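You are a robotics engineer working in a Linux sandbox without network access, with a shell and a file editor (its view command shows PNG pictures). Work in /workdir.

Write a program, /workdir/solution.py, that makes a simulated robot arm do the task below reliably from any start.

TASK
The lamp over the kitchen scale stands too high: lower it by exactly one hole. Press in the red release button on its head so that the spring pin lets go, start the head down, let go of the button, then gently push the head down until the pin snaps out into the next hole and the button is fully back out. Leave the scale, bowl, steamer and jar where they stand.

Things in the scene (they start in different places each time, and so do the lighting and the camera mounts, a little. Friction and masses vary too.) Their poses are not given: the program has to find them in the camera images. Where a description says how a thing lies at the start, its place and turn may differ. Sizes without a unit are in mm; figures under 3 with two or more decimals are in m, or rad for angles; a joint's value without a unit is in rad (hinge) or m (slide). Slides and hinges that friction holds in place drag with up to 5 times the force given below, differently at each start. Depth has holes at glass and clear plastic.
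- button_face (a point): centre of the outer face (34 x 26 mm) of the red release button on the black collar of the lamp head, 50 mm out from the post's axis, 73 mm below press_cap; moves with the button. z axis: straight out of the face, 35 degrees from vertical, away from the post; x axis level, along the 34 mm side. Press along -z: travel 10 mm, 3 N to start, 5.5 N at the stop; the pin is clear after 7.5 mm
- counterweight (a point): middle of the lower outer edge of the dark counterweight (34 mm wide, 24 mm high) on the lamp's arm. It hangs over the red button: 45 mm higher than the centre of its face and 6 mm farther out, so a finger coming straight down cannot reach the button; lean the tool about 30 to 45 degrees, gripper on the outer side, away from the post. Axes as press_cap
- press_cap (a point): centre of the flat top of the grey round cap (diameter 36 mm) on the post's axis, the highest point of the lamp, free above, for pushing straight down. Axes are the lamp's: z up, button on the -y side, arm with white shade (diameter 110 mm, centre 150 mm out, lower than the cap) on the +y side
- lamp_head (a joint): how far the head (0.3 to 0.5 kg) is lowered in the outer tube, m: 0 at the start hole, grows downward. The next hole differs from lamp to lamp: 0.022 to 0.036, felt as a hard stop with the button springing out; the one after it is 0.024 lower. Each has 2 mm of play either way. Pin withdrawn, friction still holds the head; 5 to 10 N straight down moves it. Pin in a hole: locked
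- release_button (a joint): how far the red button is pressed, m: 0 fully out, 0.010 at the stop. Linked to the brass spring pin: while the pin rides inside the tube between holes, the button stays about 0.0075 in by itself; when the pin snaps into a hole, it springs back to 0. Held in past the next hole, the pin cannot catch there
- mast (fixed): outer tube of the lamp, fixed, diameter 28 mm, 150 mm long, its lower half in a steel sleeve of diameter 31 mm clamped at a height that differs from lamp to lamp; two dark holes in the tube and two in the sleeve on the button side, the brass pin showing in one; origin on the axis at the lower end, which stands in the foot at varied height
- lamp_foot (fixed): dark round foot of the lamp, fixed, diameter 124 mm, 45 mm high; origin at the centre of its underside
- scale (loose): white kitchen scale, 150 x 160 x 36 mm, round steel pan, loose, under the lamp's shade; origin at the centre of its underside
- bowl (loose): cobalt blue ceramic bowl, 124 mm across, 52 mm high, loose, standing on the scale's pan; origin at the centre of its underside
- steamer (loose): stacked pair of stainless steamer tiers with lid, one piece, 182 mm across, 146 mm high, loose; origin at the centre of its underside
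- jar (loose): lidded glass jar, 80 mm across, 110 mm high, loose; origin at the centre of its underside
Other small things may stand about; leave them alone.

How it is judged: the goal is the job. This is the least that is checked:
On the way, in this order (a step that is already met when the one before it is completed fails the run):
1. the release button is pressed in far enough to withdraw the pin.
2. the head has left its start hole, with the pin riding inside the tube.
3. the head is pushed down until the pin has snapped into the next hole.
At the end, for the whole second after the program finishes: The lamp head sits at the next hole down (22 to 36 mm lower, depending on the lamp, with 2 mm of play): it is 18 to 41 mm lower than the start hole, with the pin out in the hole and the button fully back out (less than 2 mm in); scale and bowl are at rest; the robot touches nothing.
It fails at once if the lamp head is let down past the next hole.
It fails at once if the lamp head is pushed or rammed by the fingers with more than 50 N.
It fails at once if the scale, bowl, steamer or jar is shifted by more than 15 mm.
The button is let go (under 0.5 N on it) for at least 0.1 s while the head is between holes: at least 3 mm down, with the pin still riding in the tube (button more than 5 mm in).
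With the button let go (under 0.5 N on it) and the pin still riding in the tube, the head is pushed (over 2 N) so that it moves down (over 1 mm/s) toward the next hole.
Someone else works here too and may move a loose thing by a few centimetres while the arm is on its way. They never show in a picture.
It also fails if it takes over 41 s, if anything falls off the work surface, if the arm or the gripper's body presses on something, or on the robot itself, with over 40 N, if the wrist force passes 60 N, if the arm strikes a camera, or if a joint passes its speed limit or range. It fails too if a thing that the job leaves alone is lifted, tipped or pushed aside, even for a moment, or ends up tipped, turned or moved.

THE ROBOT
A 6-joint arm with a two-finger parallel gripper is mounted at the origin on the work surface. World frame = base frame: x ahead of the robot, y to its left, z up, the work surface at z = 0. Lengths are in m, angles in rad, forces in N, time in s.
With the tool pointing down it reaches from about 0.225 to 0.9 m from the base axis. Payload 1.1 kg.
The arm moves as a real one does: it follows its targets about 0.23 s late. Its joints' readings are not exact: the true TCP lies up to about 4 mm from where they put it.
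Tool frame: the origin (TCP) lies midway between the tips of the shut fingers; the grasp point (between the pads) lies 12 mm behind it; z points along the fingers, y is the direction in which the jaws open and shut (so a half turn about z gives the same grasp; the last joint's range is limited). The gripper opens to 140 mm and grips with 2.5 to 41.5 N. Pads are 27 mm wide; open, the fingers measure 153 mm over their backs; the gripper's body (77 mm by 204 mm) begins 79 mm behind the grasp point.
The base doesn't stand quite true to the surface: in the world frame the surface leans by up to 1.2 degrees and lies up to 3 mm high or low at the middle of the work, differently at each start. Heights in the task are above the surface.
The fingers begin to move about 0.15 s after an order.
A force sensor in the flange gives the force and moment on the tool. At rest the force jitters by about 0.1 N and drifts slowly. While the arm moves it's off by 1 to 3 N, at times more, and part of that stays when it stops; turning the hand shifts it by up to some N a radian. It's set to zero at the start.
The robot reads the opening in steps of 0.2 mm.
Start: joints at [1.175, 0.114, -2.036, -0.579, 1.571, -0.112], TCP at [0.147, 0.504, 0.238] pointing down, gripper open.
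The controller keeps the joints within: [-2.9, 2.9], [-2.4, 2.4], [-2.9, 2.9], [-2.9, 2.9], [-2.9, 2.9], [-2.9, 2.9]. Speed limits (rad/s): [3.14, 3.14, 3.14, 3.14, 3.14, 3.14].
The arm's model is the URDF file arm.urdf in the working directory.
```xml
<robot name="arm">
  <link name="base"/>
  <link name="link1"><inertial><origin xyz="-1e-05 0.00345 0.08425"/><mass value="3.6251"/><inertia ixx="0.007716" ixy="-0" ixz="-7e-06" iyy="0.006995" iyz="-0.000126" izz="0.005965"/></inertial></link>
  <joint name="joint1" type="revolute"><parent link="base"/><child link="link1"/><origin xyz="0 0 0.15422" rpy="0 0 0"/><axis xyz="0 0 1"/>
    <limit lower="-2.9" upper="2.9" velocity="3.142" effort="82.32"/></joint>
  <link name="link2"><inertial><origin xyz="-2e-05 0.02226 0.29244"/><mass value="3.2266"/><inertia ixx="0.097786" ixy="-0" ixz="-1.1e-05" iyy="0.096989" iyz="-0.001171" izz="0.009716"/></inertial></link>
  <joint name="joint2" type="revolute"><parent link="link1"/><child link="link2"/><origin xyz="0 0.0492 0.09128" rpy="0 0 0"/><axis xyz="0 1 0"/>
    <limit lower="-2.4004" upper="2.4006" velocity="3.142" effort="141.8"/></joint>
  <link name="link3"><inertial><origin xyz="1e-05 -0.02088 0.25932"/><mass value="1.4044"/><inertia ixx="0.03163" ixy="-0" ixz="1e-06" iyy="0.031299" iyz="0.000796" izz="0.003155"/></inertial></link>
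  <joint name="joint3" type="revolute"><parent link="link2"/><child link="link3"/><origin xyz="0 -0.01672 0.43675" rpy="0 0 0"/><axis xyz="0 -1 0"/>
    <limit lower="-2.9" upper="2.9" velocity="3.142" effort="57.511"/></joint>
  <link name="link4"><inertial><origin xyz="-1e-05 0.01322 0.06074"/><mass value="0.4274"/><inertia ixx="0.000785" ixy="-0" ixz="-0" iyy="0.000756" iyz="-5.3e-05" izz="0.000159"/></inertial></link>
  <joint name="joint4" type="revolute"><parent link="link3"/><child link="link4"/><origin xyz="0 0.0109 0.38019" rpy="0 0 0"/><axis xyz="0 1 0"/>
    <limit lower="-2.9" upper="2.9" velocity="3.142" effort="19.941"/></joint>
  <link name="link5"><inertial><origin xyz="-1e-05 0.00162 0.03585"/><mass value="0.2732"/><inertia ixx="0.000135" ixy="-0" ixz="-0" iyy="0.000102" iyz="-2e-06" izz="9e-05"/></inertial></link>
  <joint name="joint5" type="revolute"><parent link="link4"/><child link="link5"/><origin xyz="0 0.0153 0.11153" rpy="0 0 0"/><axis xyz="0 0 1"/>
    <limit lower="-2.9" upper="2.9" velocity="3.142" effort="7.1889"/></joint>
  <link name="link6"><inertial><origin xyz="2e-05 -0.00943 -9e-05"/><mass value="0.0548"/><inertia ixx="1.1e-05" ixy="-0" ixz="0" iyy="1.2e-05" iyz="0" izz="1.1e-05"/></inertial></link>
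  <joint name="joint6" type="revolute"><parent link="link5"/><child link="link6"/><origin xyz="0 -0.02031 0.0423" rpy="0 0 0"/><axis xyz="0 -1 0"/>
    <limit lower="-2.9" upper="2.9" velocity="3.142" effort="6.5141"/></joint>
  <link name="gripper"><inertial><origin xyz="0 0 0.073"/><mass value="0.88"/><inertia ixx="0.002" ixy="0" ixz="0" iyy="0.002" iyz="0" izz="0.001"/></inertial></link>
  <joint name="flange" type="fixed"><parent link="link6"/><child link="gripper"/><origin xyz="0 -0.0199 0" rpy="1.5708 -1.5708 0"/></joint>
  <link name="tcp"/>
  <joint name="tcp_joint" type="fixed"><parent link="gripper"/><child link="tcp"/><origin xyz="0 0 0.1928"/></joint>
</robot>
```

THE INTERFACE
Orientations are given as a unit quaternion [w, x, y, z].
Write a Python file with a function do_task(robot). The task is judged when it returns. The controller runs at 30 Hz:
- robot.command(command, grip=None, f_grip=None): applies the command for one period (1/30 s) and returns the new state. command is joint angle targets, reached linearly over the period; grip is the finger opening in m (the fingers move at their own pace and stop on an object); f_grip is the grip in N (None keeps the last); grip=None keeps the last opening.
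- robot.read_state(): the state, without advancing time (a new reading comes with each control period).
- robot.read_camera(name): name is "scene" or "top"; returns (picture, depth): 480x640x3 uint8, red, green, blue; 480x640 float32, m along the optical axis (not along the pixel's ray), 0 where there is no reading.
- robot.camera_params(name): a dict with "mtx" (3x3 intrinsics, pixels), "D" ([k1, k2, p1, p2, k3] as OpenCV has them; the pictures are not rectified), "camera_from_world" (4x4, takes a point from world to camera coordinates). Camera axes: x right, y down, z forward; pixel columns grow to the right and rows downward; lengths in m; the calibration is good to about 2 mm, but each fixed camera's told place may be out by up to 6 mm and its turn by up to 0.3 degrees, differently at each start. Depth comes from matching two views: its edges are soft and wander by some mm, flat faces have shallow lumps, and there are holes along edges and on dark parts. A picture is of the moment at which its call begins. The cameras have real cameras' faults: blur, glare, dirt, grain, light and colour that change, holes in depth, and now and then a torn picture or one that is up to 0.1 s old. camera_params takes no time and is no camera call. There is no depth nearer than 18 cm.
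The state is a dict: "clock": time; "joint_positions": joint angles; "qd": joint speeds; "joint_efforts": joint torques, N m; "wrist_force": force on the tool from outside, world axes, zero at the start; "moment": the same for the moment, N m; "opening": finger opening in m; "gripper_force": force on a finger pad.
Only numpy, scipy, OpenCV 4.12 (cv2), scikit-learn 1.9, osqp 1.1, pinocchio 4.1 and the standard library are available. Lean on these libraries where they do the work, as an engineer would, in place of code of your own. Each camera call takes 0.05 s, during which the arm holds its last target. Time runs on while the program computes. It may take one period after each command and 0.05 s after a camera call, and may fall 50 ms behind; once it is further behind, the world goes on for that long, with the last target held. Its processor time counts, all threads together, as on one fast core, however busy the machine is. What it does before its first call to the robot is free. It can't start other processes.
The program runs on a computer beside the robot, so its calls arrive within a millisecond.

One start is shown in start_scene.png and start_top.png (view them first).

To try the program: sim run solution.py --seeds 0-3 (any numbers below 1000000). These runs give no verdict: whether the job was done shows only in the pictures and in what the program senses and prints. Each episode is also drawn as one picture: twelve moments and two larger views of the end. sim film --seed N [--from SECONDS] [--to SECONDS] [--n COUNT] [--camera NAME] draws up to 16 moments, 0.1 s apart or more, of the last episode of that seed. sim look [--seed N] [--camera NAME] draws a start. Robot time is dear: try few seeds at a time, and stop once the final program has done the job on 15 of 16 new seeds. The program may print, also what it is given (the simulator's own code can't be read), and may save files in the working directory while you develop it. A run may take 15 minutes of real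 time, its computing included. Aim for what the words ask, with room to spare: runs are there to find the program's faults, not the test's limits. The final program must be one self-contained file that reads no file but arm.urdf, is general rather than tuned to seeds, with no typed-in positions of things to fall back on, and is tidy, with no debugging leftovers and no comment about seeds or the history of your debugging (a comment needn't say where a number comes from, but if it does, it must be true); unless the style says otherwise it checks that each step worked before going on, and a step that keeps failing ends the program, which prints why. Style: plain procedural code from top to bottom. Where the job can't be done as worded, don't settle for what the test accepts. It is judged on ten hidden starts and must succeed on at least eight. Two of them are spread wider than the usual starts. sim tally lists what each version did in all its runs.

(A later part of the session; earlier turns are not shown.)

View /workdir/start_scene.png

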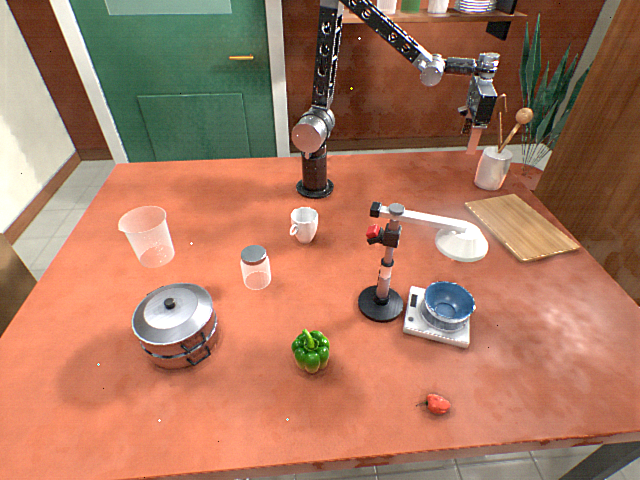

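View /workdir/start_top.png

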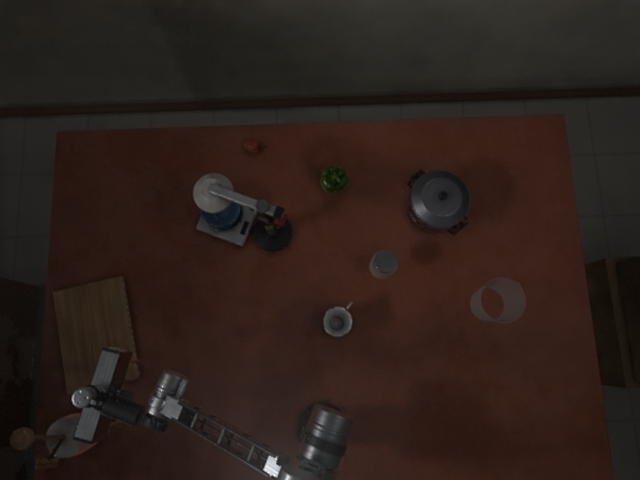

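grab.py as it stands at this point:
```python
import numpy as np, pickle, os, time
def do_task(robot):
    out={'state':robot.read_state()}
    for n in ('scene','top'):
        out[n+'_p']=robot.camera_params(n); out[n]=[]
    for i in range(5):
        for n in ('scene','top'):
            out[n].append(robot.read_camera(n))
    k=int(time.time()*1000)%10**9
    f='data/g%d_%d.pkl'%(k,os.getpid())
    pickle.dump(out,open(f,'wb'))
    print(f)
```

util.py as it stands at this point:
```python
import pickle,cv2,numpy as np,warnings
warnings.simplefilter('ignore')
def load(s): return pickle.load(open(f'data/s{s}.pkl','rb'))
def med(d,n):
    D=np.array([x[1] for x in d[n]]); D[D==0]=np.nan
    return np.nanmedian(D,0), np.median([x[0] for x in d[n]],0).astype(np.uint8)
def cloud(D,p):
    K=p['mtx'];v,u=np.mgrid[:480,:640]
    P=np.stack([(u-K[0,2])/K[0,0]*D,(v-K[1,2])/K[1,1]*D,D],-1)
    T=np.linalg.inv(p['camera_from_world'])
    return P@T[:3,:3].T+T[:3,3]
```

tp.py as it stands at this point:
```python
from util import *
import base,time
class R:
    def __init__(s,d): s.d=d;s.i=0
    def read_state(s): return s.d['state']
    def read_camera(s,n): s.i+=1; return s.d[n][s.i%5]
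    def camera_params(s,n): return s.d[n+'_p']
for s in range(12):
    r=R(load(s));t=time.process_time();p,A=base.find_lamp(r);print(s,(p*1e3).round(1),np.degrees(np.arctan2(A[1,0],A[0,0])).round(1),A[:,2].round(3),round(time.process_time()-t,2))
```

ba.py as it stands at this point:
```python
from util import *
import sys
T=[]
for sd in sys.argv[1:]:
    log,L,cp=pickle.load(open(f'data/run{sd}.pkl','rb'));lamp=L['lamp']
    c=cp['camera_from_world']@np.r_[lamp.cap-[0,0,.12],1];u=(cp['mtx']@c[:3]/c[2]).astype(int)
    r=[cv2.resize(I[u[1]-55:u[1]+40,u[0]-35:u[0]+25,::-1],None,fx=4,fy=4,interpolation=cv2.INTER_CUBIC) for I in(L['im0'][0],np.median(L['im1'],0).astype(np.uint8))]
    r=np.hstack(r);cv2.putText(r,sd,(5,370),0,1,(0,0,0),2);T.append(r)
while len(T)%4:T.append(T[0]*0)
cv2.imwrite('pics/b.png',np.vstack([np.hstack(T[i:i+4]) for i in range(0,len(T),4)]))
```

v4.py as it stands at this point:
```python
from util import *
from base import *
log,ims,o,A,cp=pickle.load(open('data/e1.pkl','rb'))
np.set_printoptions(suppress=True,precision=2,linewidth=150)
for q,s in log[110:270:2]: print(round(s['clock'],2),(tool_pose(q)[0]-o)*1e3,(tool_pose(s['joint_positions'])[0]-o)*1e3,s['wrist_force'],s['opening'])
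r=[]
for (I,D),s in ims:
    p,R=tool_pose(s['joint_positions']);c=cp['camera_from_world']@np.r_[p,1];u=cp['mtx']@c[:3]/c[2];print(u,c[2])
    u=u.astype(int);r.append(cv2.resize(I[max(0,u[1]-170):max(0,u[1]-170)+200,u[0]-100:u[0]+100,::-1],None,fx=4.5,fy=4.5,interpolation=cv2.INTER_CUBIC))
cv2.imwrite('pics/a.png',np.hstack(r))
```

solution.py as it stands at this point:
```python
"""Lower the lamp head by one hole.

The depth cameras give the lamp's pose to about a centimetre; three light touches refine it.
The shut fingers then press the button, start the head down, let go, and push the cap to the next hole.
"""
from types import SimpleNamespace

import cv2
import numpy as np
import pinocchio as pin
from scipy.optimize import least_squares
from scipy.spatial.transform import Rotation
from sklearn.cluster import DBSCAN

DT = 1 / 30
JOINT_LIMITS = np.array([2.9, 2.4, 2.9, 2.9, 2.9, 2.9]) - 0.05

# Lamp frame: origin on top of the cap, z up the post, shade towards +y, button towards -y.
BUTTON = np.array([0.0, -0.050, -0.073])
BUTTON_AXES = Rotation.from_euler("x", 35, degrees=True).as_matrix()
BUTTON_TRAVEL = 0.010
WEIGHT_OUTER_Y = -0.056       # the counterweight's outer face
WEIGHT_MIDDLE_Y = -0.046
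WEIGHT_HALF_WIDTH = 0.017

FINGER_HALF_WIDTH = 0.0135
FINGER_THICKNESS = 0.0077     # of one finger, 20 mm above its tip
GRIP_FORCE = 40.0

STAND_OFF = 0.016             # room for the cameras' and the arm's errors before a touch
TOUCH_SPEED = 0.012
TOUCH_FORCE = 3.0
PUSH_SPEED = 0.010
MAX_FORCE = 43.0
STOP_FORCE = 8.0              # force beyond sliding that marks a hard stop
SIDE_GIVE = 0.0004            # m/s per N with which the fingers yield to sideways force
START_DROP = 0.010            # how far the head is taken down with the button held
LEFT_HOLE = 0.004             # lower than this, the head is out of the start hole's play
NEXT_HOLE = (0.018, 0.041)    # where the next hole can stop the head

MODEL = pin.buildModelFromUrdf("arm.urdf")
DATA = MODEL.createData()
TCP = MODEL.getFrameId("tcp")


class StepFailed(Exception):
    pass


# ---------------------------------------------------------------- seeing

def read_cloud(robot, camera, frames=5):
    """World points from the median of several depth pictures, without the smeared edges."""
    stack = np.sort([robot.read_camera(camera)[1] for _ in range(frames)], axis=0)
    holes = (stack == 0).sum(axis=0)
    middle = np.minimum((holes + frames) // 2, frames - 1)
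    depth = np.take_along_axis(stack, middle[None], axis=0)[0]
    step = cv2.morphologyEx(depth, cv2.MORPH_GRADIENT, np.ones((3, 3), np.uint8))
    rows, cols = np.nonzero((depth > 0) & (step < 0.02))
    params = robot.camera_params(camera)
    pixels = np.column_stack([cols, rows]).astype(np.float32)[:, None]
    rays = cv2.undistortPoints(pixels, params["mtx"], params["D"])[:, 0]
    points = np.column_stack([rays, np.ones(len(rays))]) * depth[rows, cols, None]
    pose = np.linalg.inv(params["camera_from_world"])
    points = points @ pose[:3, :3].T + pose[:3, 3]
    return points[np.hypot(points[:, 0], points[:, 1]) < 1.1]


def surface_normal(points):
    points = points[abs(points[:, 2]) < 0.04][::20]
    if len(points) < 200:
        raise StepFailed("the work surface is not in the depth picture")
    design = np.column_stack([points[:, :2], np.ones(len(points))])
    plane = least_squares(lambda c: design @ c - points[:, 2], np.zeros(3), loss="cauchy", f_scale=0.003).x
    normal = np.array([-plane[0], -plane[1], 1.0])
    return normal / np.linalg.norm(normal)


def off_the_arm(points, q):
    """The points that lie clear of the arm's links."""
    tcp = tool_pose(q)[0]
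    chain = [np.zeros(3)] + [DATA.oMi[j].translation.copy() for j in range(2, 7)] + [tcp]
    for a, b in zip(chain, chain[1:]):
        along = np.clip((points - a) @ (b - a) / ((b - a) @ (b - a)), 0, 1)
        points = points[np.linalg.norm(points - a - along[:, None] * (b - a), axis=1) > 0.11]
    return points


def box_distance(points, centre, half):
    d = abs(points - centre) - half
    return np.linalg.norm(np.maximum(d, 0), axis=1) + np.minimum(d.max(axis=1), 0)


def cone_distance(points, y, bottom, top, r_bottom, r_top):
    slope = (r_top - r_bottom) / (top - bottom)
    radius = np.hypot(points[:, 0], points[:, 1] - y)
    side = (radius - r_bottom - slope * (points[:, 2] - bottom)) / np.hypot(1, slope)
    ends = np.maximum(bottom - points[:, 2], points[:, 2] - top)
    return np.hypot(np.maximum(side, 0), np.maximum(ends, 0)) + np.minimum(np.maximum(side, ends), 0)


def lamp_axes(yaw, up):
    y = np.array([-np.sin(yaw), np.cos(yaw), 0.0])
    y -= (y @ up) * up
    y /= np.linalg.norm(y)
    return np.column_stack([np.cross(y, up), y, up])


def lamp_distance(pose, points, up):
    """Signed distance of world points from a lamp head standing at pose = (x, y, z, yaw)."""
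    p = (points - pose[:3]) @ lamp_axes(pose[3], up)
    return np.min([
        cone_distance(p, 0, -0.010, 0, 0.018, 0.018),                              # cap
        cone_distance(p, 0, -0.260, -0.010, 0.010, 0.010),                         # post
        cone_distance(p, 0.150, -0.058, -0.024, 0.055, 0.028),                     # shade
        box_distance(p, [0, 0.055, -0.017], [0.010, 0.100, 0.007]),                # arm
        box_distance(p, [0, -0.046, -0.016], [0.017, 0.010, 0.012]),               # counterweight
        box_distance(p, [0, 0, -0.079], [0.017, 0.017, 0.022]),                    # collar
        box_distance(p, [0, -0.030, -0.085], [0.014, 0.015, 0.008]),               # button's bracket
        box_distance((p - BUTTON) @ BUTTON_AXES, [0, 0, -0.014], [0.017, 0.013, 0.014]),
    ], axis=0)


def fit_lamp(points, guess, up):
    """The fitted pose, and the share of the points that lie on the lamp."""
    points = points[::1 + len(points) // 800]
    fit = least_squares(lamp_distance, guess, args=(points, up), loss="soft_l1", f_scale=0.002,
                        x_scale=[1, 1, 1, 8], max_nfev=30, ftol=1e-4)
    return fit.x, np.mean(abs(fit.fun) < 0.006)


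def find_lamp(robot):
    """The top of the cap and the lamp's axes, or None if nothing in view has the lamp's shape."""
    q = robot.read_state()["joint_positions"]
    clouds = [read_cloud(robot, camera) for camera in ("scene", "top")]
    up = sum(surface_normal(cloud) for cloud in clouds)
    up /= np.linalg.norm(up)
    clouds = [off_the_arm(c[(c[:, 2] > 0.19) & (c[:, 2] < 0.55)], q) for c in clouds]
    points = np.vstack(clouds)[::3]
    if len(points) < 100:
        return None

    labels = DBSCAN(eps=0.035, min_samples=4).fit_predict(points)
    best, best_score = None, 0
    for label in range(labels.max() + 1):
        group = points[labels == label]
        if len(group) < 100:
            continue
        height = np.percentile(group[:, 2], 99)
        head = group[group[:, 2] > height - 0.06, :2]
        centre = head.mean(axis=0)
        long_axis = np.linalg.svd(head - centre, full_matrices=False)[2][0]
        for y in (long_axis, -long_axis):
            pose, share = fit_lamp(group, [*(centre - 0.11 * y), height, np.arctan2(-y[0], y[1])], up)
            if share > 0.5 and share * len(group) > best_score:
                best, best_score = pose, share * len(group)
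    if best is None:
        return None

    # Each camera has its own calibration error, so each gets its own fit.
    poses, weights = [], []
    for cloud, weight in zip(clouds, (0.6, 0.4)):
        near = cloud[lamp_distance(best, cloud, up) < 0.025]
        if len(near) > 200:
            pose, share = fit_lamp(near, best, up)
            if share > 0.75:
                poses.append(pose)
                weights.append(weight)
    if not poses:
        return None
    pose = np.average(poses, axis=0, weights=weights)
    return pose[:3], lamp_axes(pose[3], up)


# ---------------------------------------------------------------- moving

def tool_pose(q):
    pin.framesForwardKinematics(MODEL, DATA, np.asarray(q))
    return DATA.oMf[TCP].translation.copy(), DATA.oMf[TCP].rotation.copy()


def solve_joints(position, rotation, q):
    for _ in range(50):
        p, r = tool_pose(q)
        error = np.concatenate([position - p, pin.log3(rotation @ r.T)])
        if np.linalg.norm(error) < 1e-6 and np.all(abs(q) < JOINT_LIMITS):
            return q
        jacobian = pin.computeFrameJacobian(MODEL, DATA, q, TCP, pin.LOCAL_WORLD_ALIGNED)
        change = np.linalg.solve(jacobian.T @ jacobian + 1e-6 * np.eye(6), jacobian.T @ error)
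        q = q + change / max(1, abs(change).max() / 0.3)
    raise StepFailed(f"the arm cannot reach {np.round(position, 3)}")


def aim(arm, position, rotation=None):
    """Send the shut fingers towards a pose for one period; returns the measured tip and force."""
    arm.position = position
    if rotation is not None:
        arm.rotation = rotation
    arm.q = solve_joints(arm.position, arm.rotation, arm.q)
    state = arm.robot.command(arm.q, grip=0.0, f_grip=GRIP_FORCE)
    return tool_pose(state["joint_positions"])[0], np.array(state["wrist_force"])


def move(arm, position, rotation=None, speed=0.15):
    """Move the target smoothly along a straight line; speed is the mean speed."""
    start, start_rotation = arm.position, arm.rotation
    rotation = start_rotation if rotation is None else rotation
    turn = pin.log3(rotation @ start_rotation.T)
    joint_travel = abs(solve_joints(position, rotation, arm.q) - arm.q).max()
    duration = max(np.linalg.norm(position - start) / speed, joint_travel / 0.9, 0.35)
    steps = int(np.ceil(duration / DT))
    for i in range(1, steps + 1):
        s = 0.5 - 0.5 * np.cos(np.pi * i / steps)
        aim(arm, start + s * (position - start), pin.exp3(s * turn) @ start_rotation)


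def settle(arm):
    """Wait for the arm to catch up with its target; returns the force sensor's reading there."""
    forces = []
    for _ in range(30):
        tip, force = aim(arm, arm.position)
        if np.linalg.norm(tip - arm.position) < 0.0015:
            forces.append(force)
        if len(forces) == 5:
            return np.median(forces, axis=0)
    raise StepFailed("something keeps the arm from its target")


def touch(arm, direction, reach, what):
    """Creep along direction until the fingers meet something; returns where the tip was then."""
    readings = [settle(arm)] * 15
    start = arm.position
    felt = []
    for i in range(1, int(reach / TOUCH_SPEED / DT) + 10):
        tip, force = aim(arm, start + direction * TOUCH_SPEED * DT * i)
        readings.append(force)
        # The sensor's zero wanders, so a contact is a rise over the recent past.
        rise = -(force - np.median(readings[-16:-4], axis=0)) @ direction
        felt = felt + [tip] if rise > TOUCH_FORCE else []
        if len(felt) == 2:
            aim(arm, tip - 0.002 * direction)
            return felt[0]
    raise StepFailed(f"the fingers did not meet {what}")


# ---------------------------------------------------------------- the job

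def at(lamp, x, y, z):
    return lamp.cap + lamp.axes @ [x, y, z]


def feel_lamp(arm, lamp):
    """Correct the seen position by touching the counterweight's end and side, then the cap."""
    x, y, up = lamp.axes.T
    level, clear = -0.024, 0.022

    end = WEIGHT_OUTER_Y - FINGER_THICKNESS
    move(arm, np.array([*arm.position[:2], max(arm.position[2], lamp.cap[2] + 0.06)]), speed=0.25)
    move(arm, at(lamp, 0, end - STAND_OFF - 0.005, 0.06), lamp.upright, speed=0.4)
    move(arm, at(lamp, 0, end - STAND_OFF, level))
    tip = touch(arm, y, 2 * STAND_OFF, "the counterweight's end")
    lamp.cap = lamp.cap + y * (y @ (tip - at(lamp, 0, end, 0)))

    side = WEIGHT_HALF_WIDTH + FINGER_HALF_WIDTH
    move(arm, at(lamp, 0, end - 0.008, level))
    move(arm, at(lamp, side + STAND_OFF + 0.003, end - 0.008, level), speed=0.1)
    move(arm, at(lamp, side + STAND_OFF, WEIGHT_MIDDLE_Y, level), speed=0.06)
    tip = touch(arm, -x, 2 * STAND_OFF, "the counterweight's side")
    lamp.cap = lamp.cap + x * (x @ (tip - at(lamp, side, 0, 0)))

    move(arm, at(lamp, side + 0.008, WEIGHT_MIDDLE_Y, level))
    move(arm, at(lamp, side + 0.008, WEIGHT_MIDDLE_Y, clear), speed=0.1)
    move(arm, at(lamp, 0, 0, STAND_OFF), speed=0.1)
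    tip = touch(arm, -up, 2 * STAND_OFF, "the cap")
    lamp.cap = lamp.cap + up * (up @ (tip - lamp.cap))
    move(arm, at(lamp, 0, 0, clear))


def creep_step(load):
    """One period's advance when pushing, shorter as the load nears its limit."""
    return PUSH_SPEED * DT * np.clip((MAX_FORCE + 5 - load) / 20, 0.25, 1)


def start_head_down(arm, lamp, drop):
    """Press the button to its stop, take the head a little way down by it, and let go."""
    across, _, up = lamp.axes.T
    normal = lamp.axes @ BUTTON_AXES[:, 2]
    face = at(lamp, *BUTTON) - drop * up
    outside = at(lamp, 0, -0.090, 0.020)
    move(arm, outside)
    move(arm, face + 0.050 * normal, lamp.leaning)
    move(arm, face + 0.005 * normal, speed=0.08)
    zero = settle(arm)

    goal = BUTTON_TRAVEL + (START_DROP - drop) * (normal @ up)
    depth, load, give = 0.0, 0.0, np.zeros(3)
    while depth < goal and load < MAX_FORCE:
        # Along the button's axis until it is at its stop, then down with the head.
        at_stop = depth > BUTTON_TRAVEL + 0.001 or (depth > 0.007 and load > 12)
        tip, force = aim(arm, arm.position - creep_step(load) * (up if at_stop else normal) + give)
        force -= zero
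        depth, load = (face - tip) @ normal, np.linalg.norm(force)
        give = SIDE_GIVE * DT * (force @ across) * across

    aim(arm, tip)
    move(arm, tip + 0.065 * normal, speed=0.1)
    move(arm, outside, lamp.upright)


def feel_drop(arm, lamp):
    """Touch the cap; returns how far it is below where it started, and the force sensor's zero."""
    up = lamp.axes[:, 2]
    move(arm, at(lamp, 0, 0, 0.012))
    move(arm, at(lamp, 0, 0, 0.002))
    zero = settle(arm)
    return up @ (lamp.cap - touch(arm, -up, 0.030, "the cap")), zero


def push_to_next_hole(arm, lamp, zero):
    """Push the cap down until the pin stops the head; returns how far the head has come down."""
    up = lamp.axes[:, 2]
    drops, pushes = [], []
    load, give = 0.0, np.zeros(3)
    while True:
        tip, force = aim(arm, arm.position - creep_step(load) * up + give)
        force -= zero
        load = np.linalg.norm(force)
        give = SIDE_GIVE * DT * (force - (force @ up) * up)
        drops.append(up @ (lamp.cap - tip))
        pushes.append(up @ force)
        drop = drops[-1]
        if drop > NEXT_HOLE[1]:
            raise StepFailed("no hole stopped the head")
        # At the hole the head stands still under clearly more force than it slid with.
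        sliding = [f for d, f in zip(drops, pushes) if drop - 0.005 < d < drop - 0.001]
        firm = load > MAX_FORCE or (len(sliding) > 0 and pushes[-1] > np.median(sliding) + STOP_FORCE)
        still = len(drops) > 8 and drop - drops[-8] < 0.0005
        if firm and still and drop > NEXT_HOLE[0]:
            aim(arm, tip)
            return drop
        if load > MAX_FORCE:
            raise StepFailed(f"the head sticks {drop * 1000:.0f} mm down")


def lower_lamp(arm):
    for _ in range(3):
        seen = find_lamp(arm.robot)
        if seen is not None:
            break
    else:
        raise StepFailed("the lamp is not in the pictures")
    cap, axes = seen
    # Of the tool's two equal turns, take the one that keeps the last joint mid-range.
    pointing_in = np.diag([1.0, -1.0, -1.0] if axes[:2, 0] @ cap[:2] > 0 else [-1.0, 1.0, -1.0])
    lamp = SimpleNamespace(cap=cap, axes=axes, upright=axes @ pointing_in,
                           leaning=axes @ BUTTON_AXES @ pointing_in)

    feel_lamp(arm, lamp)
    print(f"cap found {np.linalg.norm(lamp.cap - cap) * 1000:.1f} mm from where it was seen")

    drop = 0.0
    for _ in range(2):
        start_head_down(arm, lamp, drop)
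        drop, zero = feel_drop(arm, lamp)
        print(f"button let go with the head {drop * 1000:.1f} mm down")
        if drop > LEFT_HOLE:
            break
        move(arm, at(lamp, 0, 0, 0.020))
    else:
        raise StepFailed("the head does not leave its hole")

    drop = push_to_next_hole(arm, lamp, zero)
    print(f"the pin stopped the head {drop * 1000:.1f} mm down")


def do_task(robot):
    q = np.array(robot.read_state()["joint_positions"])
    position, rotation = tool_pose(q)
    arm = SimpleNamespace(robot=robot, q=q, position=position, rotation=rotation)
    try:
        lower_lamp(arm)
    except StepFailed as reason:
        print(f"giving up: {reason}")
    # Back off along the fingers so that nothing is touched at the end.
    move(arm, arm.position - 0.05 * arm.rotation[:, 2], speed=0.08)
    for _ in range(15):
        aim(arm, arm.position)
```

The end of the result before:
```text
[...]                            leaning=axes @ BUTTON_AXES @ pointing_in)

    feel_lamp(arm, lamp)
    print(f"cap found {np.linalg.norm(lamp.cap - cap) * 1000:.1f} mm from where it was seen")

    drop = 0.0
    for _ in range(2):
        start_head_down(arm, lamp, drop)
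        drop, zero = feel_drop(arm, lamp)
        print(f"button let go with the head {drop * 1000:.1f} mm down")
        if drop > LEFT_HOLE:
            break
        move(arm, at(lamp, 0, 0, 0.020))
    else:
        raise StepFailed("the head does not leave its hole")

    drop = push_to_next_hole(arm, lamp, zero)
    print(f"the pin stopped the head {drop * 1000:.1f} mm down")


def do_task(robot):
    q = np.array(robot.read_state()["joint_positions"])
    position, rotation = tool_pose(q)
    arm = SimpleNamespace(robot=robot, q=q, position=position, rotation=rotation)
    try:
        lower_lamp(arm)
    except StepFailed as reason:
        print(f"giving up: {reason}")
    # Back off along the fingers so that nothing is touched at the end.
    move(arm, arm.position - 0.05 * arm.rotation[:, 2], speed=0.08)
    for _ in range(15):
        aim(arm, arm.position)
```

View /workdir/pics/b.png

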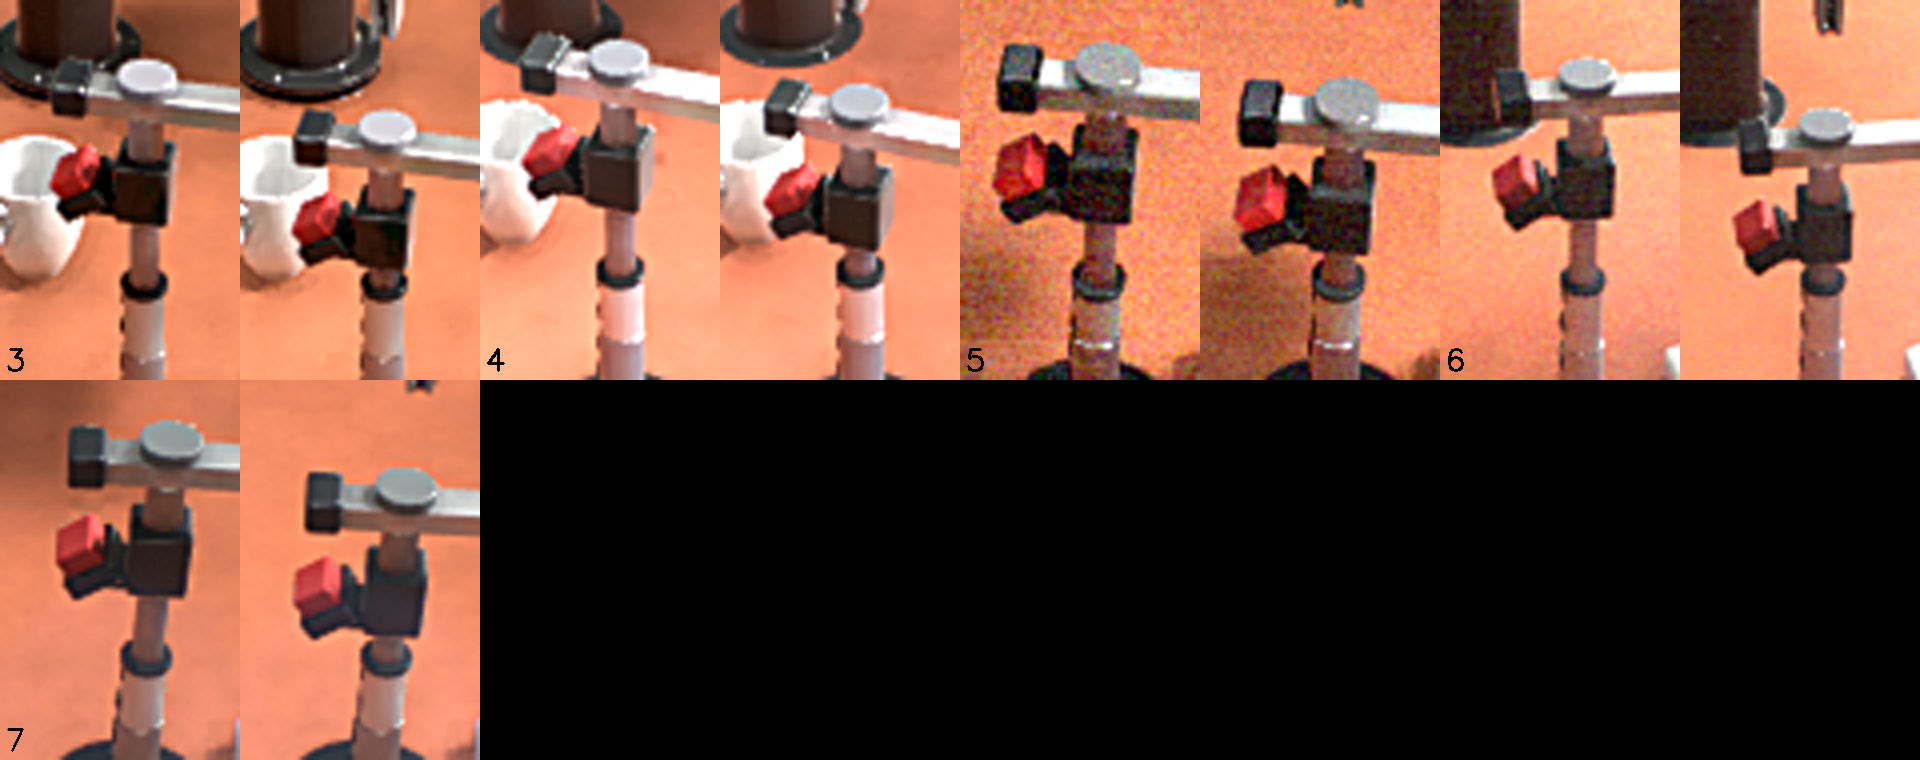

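```bash
cd /workdir; sim run solution.py --seeds 100-107
```

```text
seed 100: ran (28.6 s, 0.2 s of it while the program computed)
  peaks (forces smoothed over 0.04 s; joint_speed as a share of its limit): {'wrist_N': 25.14, 'joint_speed': 0.47}
  printed:
    cap found 6.1 mm from where it was seen
    button let go with the head 10.7 mm down
    the pin stopped the head 35.8 mm down
seed 101: ran (29.11 s, 0.14 s of it while the program computed)
  peaks (forces smoothed over 0.04 s; joint_speed as a share of its limit): {'wrist_N': 21.22, 'joint_speed': 0.41}
  printed:
    cap found 8.3 mm from where it was seen
    button let go with the head 11.0 mm down
    the pin stopped the head 35.2 mm down
seed 102: ran (26.92 s, 0.25 s of it while the program computed)
  peaks (forces smoothed over 0.04 s; joint_speed as a share of its limit): {'wrist_N': 26.23, 'joint_speed': 0.46}
  printed:
    cap found 14.5 mm from where it was seen
    button let go with the head 11.2 mm down
    the pin stopped the head 35.1 mm down
seed 103: ran (27.06 s, 0.26 s of it while the program computed)
  peaks (forces smoothed over 0.04 s; joint_speed as a share of its limit): {'wrist_N': 29.22, 'joint_speed': 0.51}
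  printed:
    cap found 10.5 mm from where it was seen
    button let go with the head 11.3 mm down
    the pin stopped the head 32.4 mm down
seed 104: ran (27.56 s, 0.23 s of it while the program computed)
  peaks (forces smoothed over 0.04 s; joint_speed as a share of its limit): {'wrist_N': 20.87, 'joint_speed': 0.37}
  printed:
    cap found 5.6 mm from where it was seen
    button let go with the head 10.9 mm down
    the pin stopped the head 26.8 mm down
seed 105: ran (28.18 s, 0.22 s of it while the program computed)
  peaks (forces smoothed over 0.04 s; joint_speed as a share of its limit): {'wrist_N': 24.75, 'joint_speed': 0.42}
  printed:
    cap found 4.5 mm from where it was seen
    button let go with the head 11.2 mm down
    the pin stopped the head 34.4 mm down
seed 106: ran (29.27 s, 0.21 s of it while the program computed)
  peaks (forces smoothed over 0.04 s; joint_speed as a share of its limit): {'wrist_N': 24.66, 'joint_speed': 0.46}
  printed:
    cap found 3.3 mm from where it was seen
    button let go with the head 11.4 mm down
    the pin stopped the head 37.7 mm down
seed 107: ran (28.09 s, 0.23 s of it while the program computed)
  peaks (forces smoothed over 0.04 s; joint_speed as a share of its limit): {'wrist_N': 26.62, 'joint_speed': 0.46}
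  printed:
    cap found 7.8 mm from where it was seen
    button let go with the head 10.9 mm down
    the pin stopped the head 27.1 mm down
seed 100 drawn, picture: /workdir/pics/film_29_100.png
seed 101 drawn, picture: /workdir/pics/film_29_101.png
seed 102 drawn, picture: /workdir/pics/film_29_102.png
seed 103 drawn, picture: /workdir/pics/film_29_103.png
seed 104 drawn, picture: /workdir/pics/film_29_104.png
seed 105 drawn, picture: /workdir/pics/film_29_105.png
seed 106 drawn, picture: /workdir/pics/film_29_106.png
seed 107 drawn, picture: /workdir/pics/film_29_107.png
8 run
```

```bash
cd /workdir; sim run grab.py --seeds 102-103 > o.txt; python3 - <<'E'
import re,os
for s,f in re.findall(r'seed (\d+):.*?(data/g\S+)',open('o.txt').read(),re.S): os.rename(f,f'data/s{s}.pkl')
from util import *
import solution as S
exec(open('tp.py').read().split('for s in range')[0])
fl=S.fit_lamp
def g(p,q,u):
    r=fl(p,q,u);print('  ',len(p),(r[0]*[1e3,1e3,1e3,57.3]).round(1),round(r[1],2));return r
S.fit_lamp=g
T=[]
for s in(102,103,1,8):
    d=load(s);print(s);p,A=S.find_lamp(R(d));r=[]
    for n in('scene','top'):
        I=med(d,n)[1][...,::-1].copy();cp=d[n+'_p']
        def pr(x):c=cp['camera_from_world']@np.r_[x,1];return (cp['mtx']@c[:3]/c[2])[:2]
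        u=pr(p).astype(int)-50;C=cv2.resize(I[u[1]:u[1]+100,u[0]:u[0]+100],None,fx=4,fy=4,interpolation=cv2.INTER_CUBIC)
        for x in(p,p+A@S.BUTTON):cv2.circle(C,tuple(((pr(x)-u+.5)*4).astype(int)),3,(0,255,0),-1)
        r.append(C)
    T.append(np.vstack(r))
cv2.imwrite('pics/b.png',np.hstack(T))
E
```

View /workdir/pics/b.png

```text
102
   1310 [-1002.9  -314.6   478.5    -8.7] 0.13
   1310 [-996.7 -226.   456.6  180.9] 0.15
   206 [ 97.   93.4 296.9 161.1] 0.67
   206 [   3.9 -143.9  294.1  -23.7] 0.64
   785 [514.6  73.  330.2 -11.2] 0.88
   785 [550.5 187.5 330.8 171.5] 0.5
   1416 [513.8  71.8 330.9  -9.9] 1.0
   942 [517.9  76.8 331.5 -15.2] 0.97
103
   1437 [-9.802e+02 -3.494e+02  4.428e+02 -9.000e-01] 0.13
   1437 [-978.7 -221.9  428.   179.5] 0.16
   134 [-776.1  748.   514.1  164.2] 0.27
   134 [-772.8  546.3  511.5   16.2] 0.31
   240 [119.6  91.3 293.6 153.7] 0.48
   240 [  13.6 -126.9  292.1  -25.6] 0.47
   752 [471.6 -32.4 316.7   9.9] 0.94
   752 [ 460.3   87.3  314.1 -167.5] 0.42
   1273 [472.3 -38.9 314.9  10.4] 1.0
   982 [480.8 -24.5 316.9  12.8] 0.97
1
   1618 [-957.3 -378.5  451.     2.9] 0.13
   1618 [-961.2 -242.   451.6  181.3] 0.13
   210 [116.5  95.3 288.2 157.5] 0.48
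   210 [  14.7 -136.4  291.1  -25.1] 0.48
   625 [ 423.2  343.9  334.1 -139.7] 0.4
   625 [497.  249.7 334.4  38.3] 0.97
   853 [497.7 247.9 334.1  38.1] 0.98
   1025 [496.3 254.4 333.3  39.5] 0.98
8
   1516 [-961.1 -233.5  442.7  180.8] 0.13
   1516 [-966.1 -385.5  442.5   -4.6] 0.13
   262 [   9.9 -138.9  298.   -27.7] 0.44
   262 [112.1  91.2 294.8 159.9] 0.38
   832 [ 540.2  224.5  322.9 -162.9] 0.41
   832 [571.5 114.1 330.6  19.5] 0.91
   1361 [572.9 117.  323.7  17.5] 0.99
   1139 [567.8 109.9 332.2  18.4] 0.95
```

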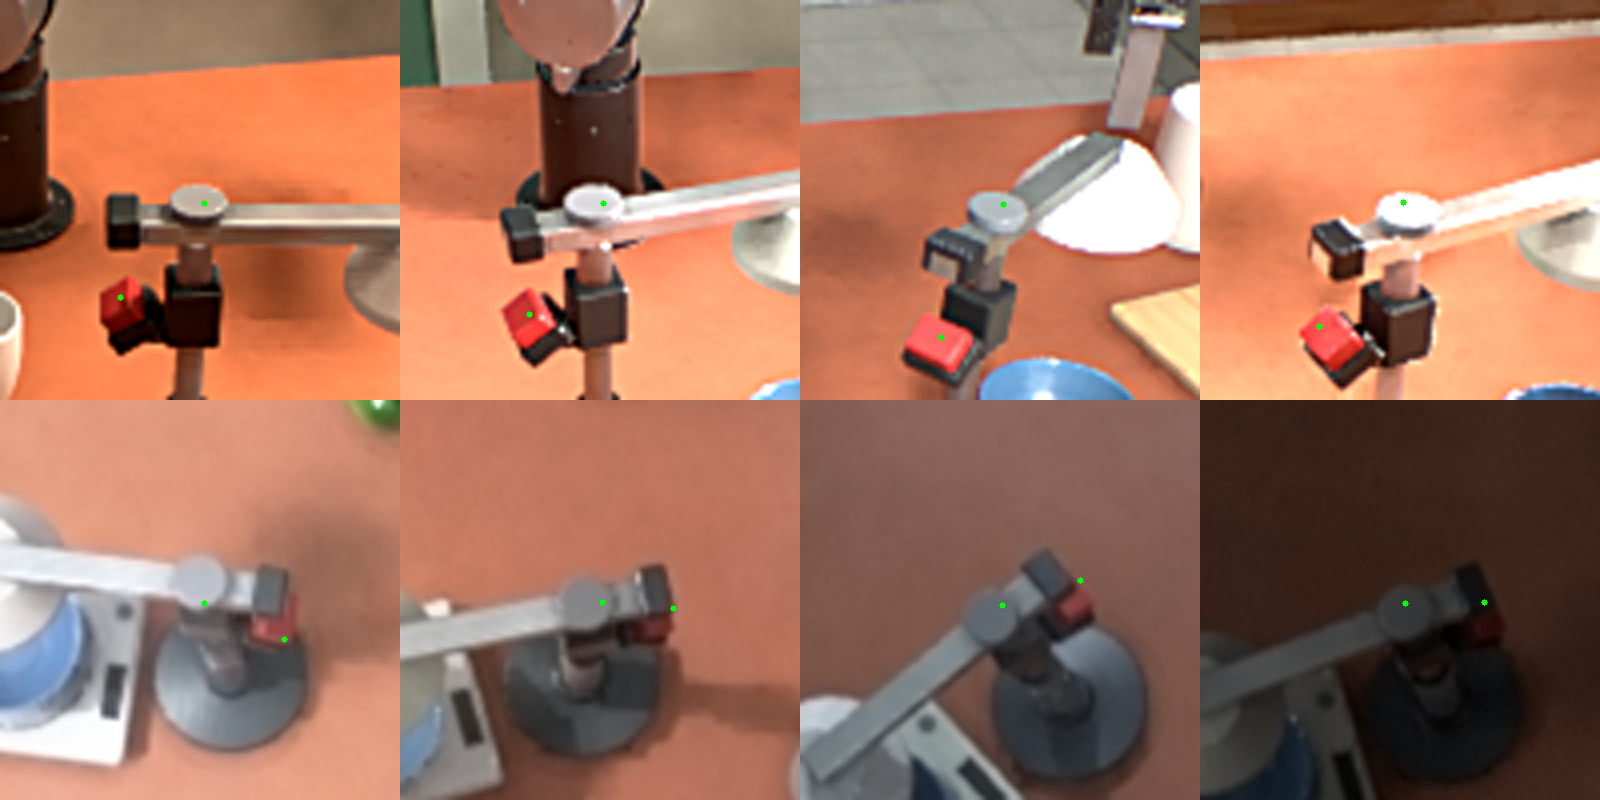

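```bash
cd /workdir; python3 - <<'E'
s=open('solution.py').read()
for a,b in[("STAND_OFF = 0.016 ","STAND_OFF = 0.024 "),("level, clear = -0.024, 0.022","level, clear = -0.027, STAND_OFF + 0.004"),
 ("FINGER_THICKNESS = 0.0077     # of one finger, 20 mm above its tip","FINGER_THICKNESS = 0.0077     # of one tapered finger, where it meets the counterweight"),
 ("TOUCH_SPEED = 0.012","TOUCH_SPEED = 0.014"),("to about a centimetre;","to a centimetre or two;"),
 ("    move(arm, at(lamp, 0, 0, clear))\n","    move(arm, at(lamp, 0, 0, 0.020))\n")]:
    assert s.count(a)==1,a
    s=s.replace(a,b)
open('solution.py','w').write(s)
E
sim run solution.py --seeds 200-207 | grep -v drawn
```

```text
seed 200: ran (30.32 s, 0.19 s of it while the program computed)
  peaks (forces smoothed over 0.04 s; joint_speed as a share of its limit): {'wrist_N': 23.93, 'joint_speed': 0.46}
  printed:
    cap found 4.4 mm from where it was seen
    button let go with the head 10.5 mm down
    the pin stopped the head 33.2 mm down
seed 201: ran (28.46 s, 0.23 s of it while the program computed)
  peaks (forces smoothed over 0.04 s; joint_speed as a share of its limit): {'wrist_N': 23.28, 'joint_speed': 0.46}
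  printed:
    cap found 5.7 mm from where it was seen
    button let go with the head 11.5 mm down
    the pin stopped the head 25.0 mm down
seed 202: ran (28.57 s, 0.13 s of it while the program computed)
  peaks (forces smoothed over 0.04 s; joint_speed as a share of its limit): {'wrist_N': 25.13, 'joint_speed': 0.37}
  printed:
    cap found 8.2 mm from where it was seen
    button let go with the head 10.8 mm down
    the pin stopped the head 25.6 mm down
seed 203: ran (28.69 s, 0.19 s of it while the program computed)
  peaks (forces smoothed over 0.04 s; joint_speed as a share of its limit): {'wrist_N': 27.99, 'joint_speed': 0.48}
  printed:
    cap found 7.8 mm from where it was seen
    button let go with the head 11.2 mm down
    the pin stopped the head 26.1 mm down
seed 204: ran (28.86 s, 0.29 s of it while the program computed)
  peaks (forces smoothed over 0.04 s; joint_speed as a share of its limit): {'wrist_N': 24.17, 'joint_speed': 0.42}
  printed:
    cap found 5.3 mm from where it was seen
    button let go with the head 10.6 mm down
    the pin stopped the head 27.7 mm down
seed 205: ran (28.74 s, 0.34 s of it while the program computed)
  peaks (forces smoothed over 0.04 s; joint_speed as a share of its limit): {'wrist_N': 20.18, 'joint_speed': 0.38}
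  printed:
    cap found 5.6 mm from where it was seen
    button let go with the head 11.1 mm down
    the pin stopped the head 24.8 mm down
seed 206: ran (28.89 s, 0.26 s of it while the program computed)
  peaks (forces smoothed over 0.04 s; joint_speed as a share of its limit): {'wrist_N': 22.8, 'joint_speed': 0.41}
  printed:
    cap found 5.8 mm from where it was seen
    button let go with the head 10.9 mm down
    the pin stopped the head 26.2 mm down
seed 207: ran (28.7 s, 0.3 s of it while the program computed)
  peaks (forces smoothed over 0.04 s; joint_speed as a share of its limit): {'wrist_N': 22.09, 'joint_speed': 0.38}
  printed:
    cap found 8.9 mm from where it was seen
    button let go with the head 11.1 mm down
    the pin stopped the head 24.4 mm down
8 run
```

```bash
cd /workdir; sim run solution.py --seeds 208-215 | grep -v drawn; sim tally solution.py; python3 - <<'E'
import cv2,glob,numpy as np
T=[]
for s in range(200,216):
    I=cv2.imread(glob.glob(f'pics/film_*_{s}.png')[0]);a=cv2.resize(I[0:225,0:300],(600,450),interpolation=cv2.INTER_CUBIC)[140:410,90:480];b=I[675:,600:][140:410,90:480]
    r=np.hstack([a,b]);cv2.putText(r,str(s),(5,260),0,.8,(0,0,0),2);T.append(r)
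cv2.imwrite('pics/a.png',np.vstack([np.hstack(T[i:i+2]) for i in range(0,8,2)]))
cv2.imwrite('pics/b.png',np.vstack([np.hstack(T[i:i+2]) for i in range(8,16,2)]))
E
```

View /workdir/pics/a.png

View /workdir/pics/b.png

```text
seed 208: ran (30.51 s, 0.11 s of it while the program computed)
  peaks (forces smoothed over 0.04 s; joint_speed as a share of its limit): {'wrist_N': 21.6, 'joint_speed': 0.37}
  printed:
    cap found 2.5 mm from where it was seen
    button let go with the head 11.5 mm down
    the pin stopped the head 36.3 mm down
seed 209: ran (29.83 s, 0.13 s of it while the program computed)
  peaks (forces smoothed over 0.04 s; joint_speed as a share of its limit): {'wrist_N': 21.63, 'joint_speed': 0.39}
  printed:
    cap found 5.5 mm from where it was seen
    button let go with the head 11.0 mm down
    the pin stopped the head 33.5 mm down
seed 210: ran (29.72 s, 0.38 s of it while the program computed)
  peaks (forces smoothed over 0.04 s; joint_speed as a share of its limit): {'wrist_N': 22.95, 'joint_speed': 0.44}
  printed:
    cap found 7.7 mm from where it was seen
    button let go with the head 10.6 mm down
    the pin stopped the head 29.6 mm down
seed 211: ran (29.31 s, 0.24 s of it while the program computed)
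  peaks (forces smoothed over 0.04 s; joint_speed as a share of its limit): {'wrist_N': 22.0, 'joint_speed': 0.42}
  printed:
    cap found 9.5 mm from where it was seen
    button let go with the head 10.7 mm down
    the pin stopped the head 29.5 mm down
seed 212: ran (28.29 s, 0.19 s of it while the program computed)
  peaks (forces smoothed over 0.04 s; joint_speed as a share of its limit): {'wrist_N': 26.28, 'joint_speed': 0.45}
  printed:
    cap found 7.5 mm from where it was seen
    button let go with the head 10.9 mm down
    the pin stopped the head 28.0 mm down
seed 213: ran (29.04 s, 0.24 s of it while the program computed)
  peaks (forces smoothed over 0.04 s; joint_speed as a share of its limit): {'wrist_N': 25.64, 'joint_speed': 0.48}
  printed:
    cap found 12.0 mm from where it was seen
    button let go with the head 10.6 mm down
    the pin stopped the head 37.7 mm down
seed 214: ran (29.82 s, 0.26 s of it while the program computed)
  peaks (forces smoothed over 0.04 s; joint_speed as a share of its limit): {'wrist_N': 22.95, 'joint_speed': 0.36}
  printed:
    cap found 7.0 mm from where it was seen
    button let go with the head 11.1 mm down
    the pin stopped the head 28.7 mm down
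seed 215: ran (30.71 s, 0.31 s of it while the program computed)
  peaks (forces smoothed over 0.04 s; joint_speed as a share of its limit): {'wrist_N': 24.36, 'joint_speed': 0.41}
  printed:
    cap found 4.0 mm from where it was seen
    button let go with the head 11.4 mm down
    the pin stopped the head 33.8 mm down
8 run
version 1, grab.py: 2 runs, on seeds 0-1; peak wrist force 0 N, highest fall 0 mm, largest shift of a thing to be left alone 0 mm
version 2, grab.py: 12 runs, on seeds 2-11,102-103; peak wrist force 0 N, highest fall 0 mm, largest shift of a thing to be left alone 0 mm
version 3, e1.py: 1 runs, on seeds 2; peak wrist force 9 N, highest fall 0 mm, largest shift of a thing to be left alone 0 mm
version 4, dev.py: 8 runs, on seeds 0-7; peak wrist force 28 N, highest fall 0 mm, largest shift of a thing to be left alone 0 mm
version 5, solution.py: 8 runs, on seeds 100-107; peak wrist force 29 N, highest fall 0 mm, largest shift of a thing to be left alone 0 mm
version 6, solution.py as it stands: 16 runs, on seeds 200-215; peak wrist force 28 N, highest fall 0 mm, largest shift of a thing to be left alone 0 mm
```

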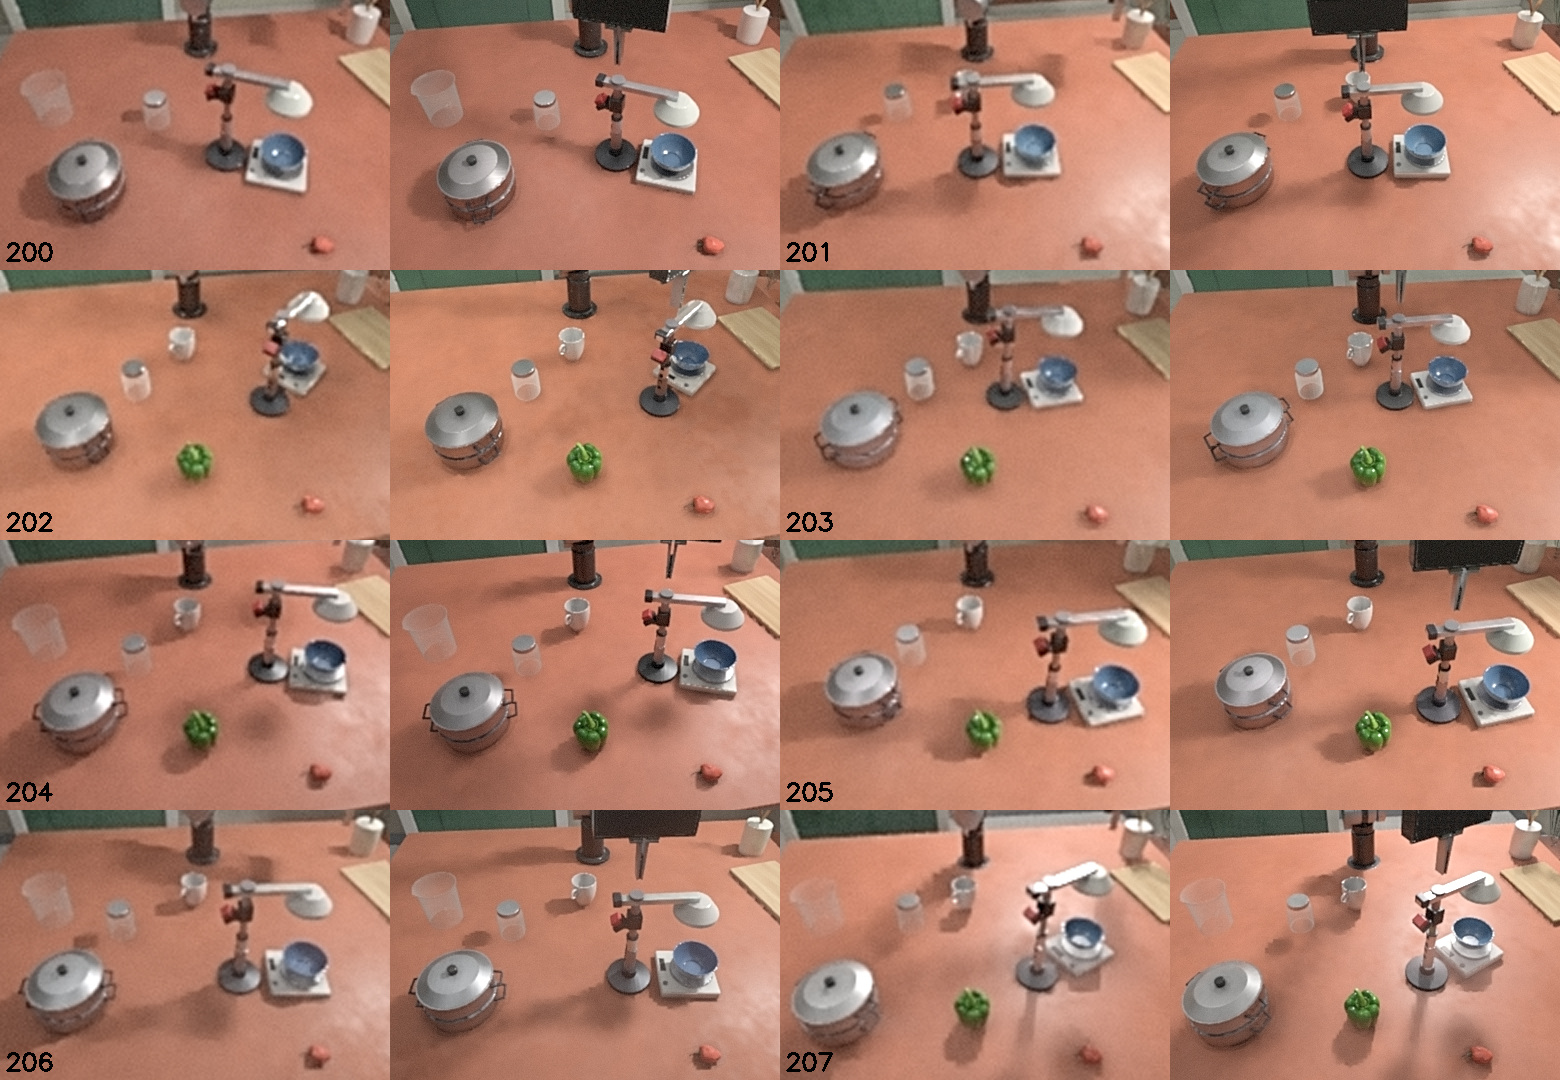

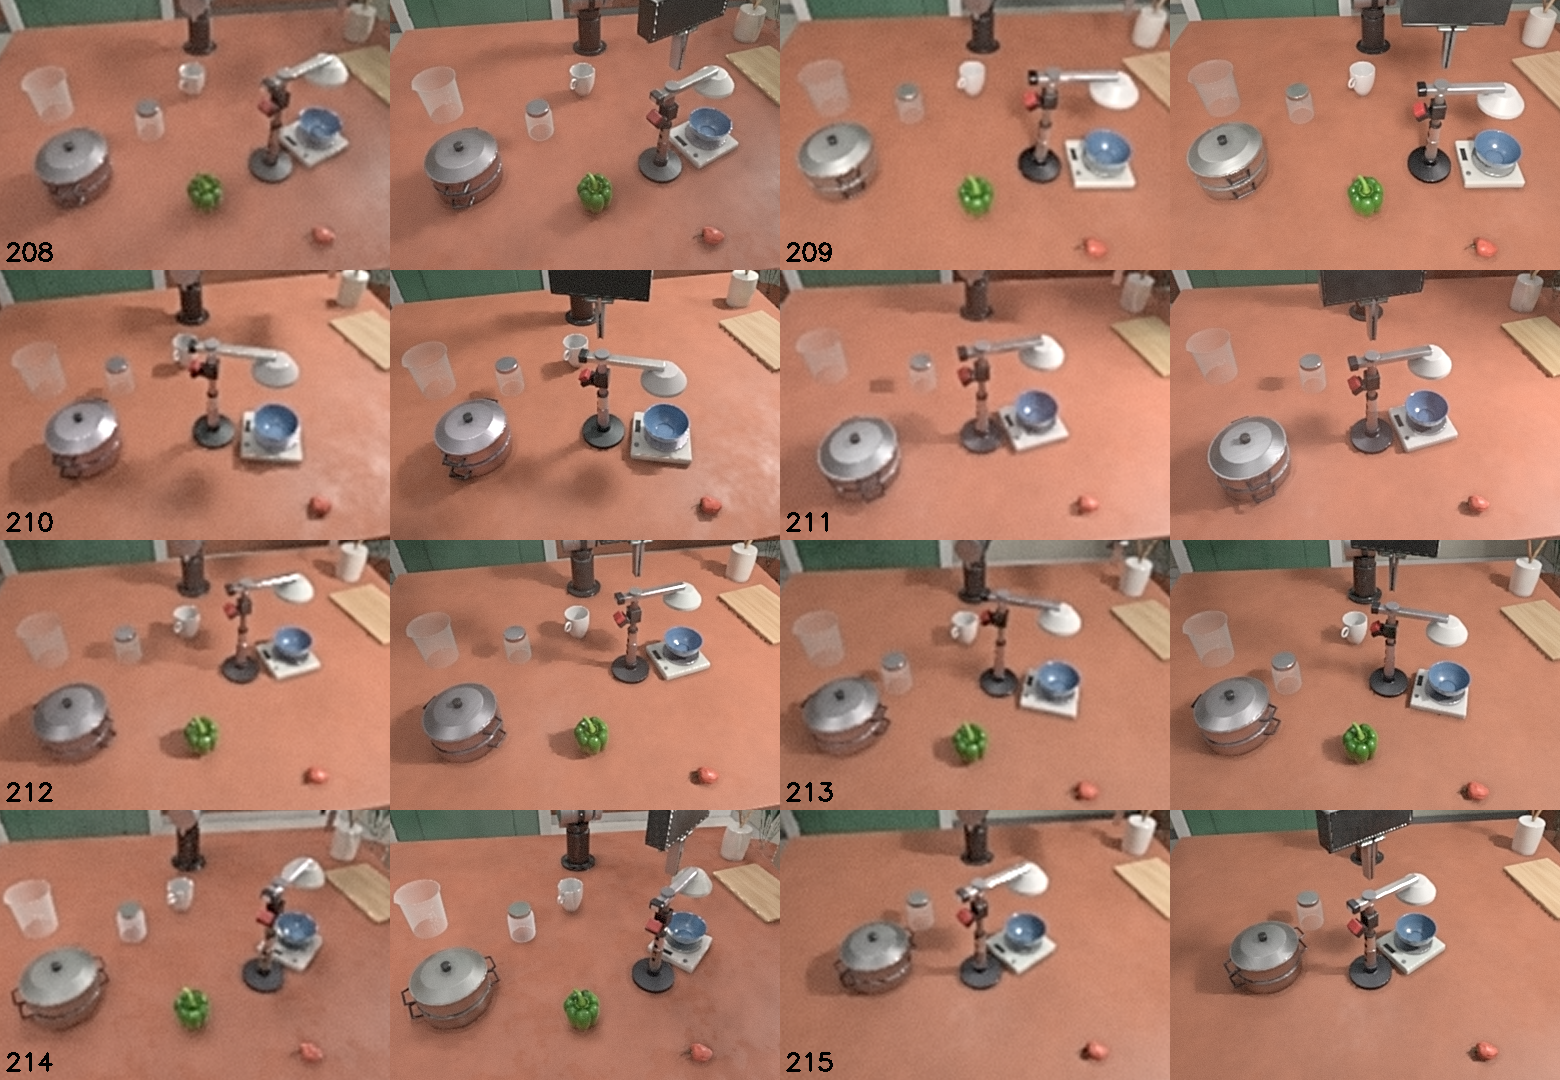

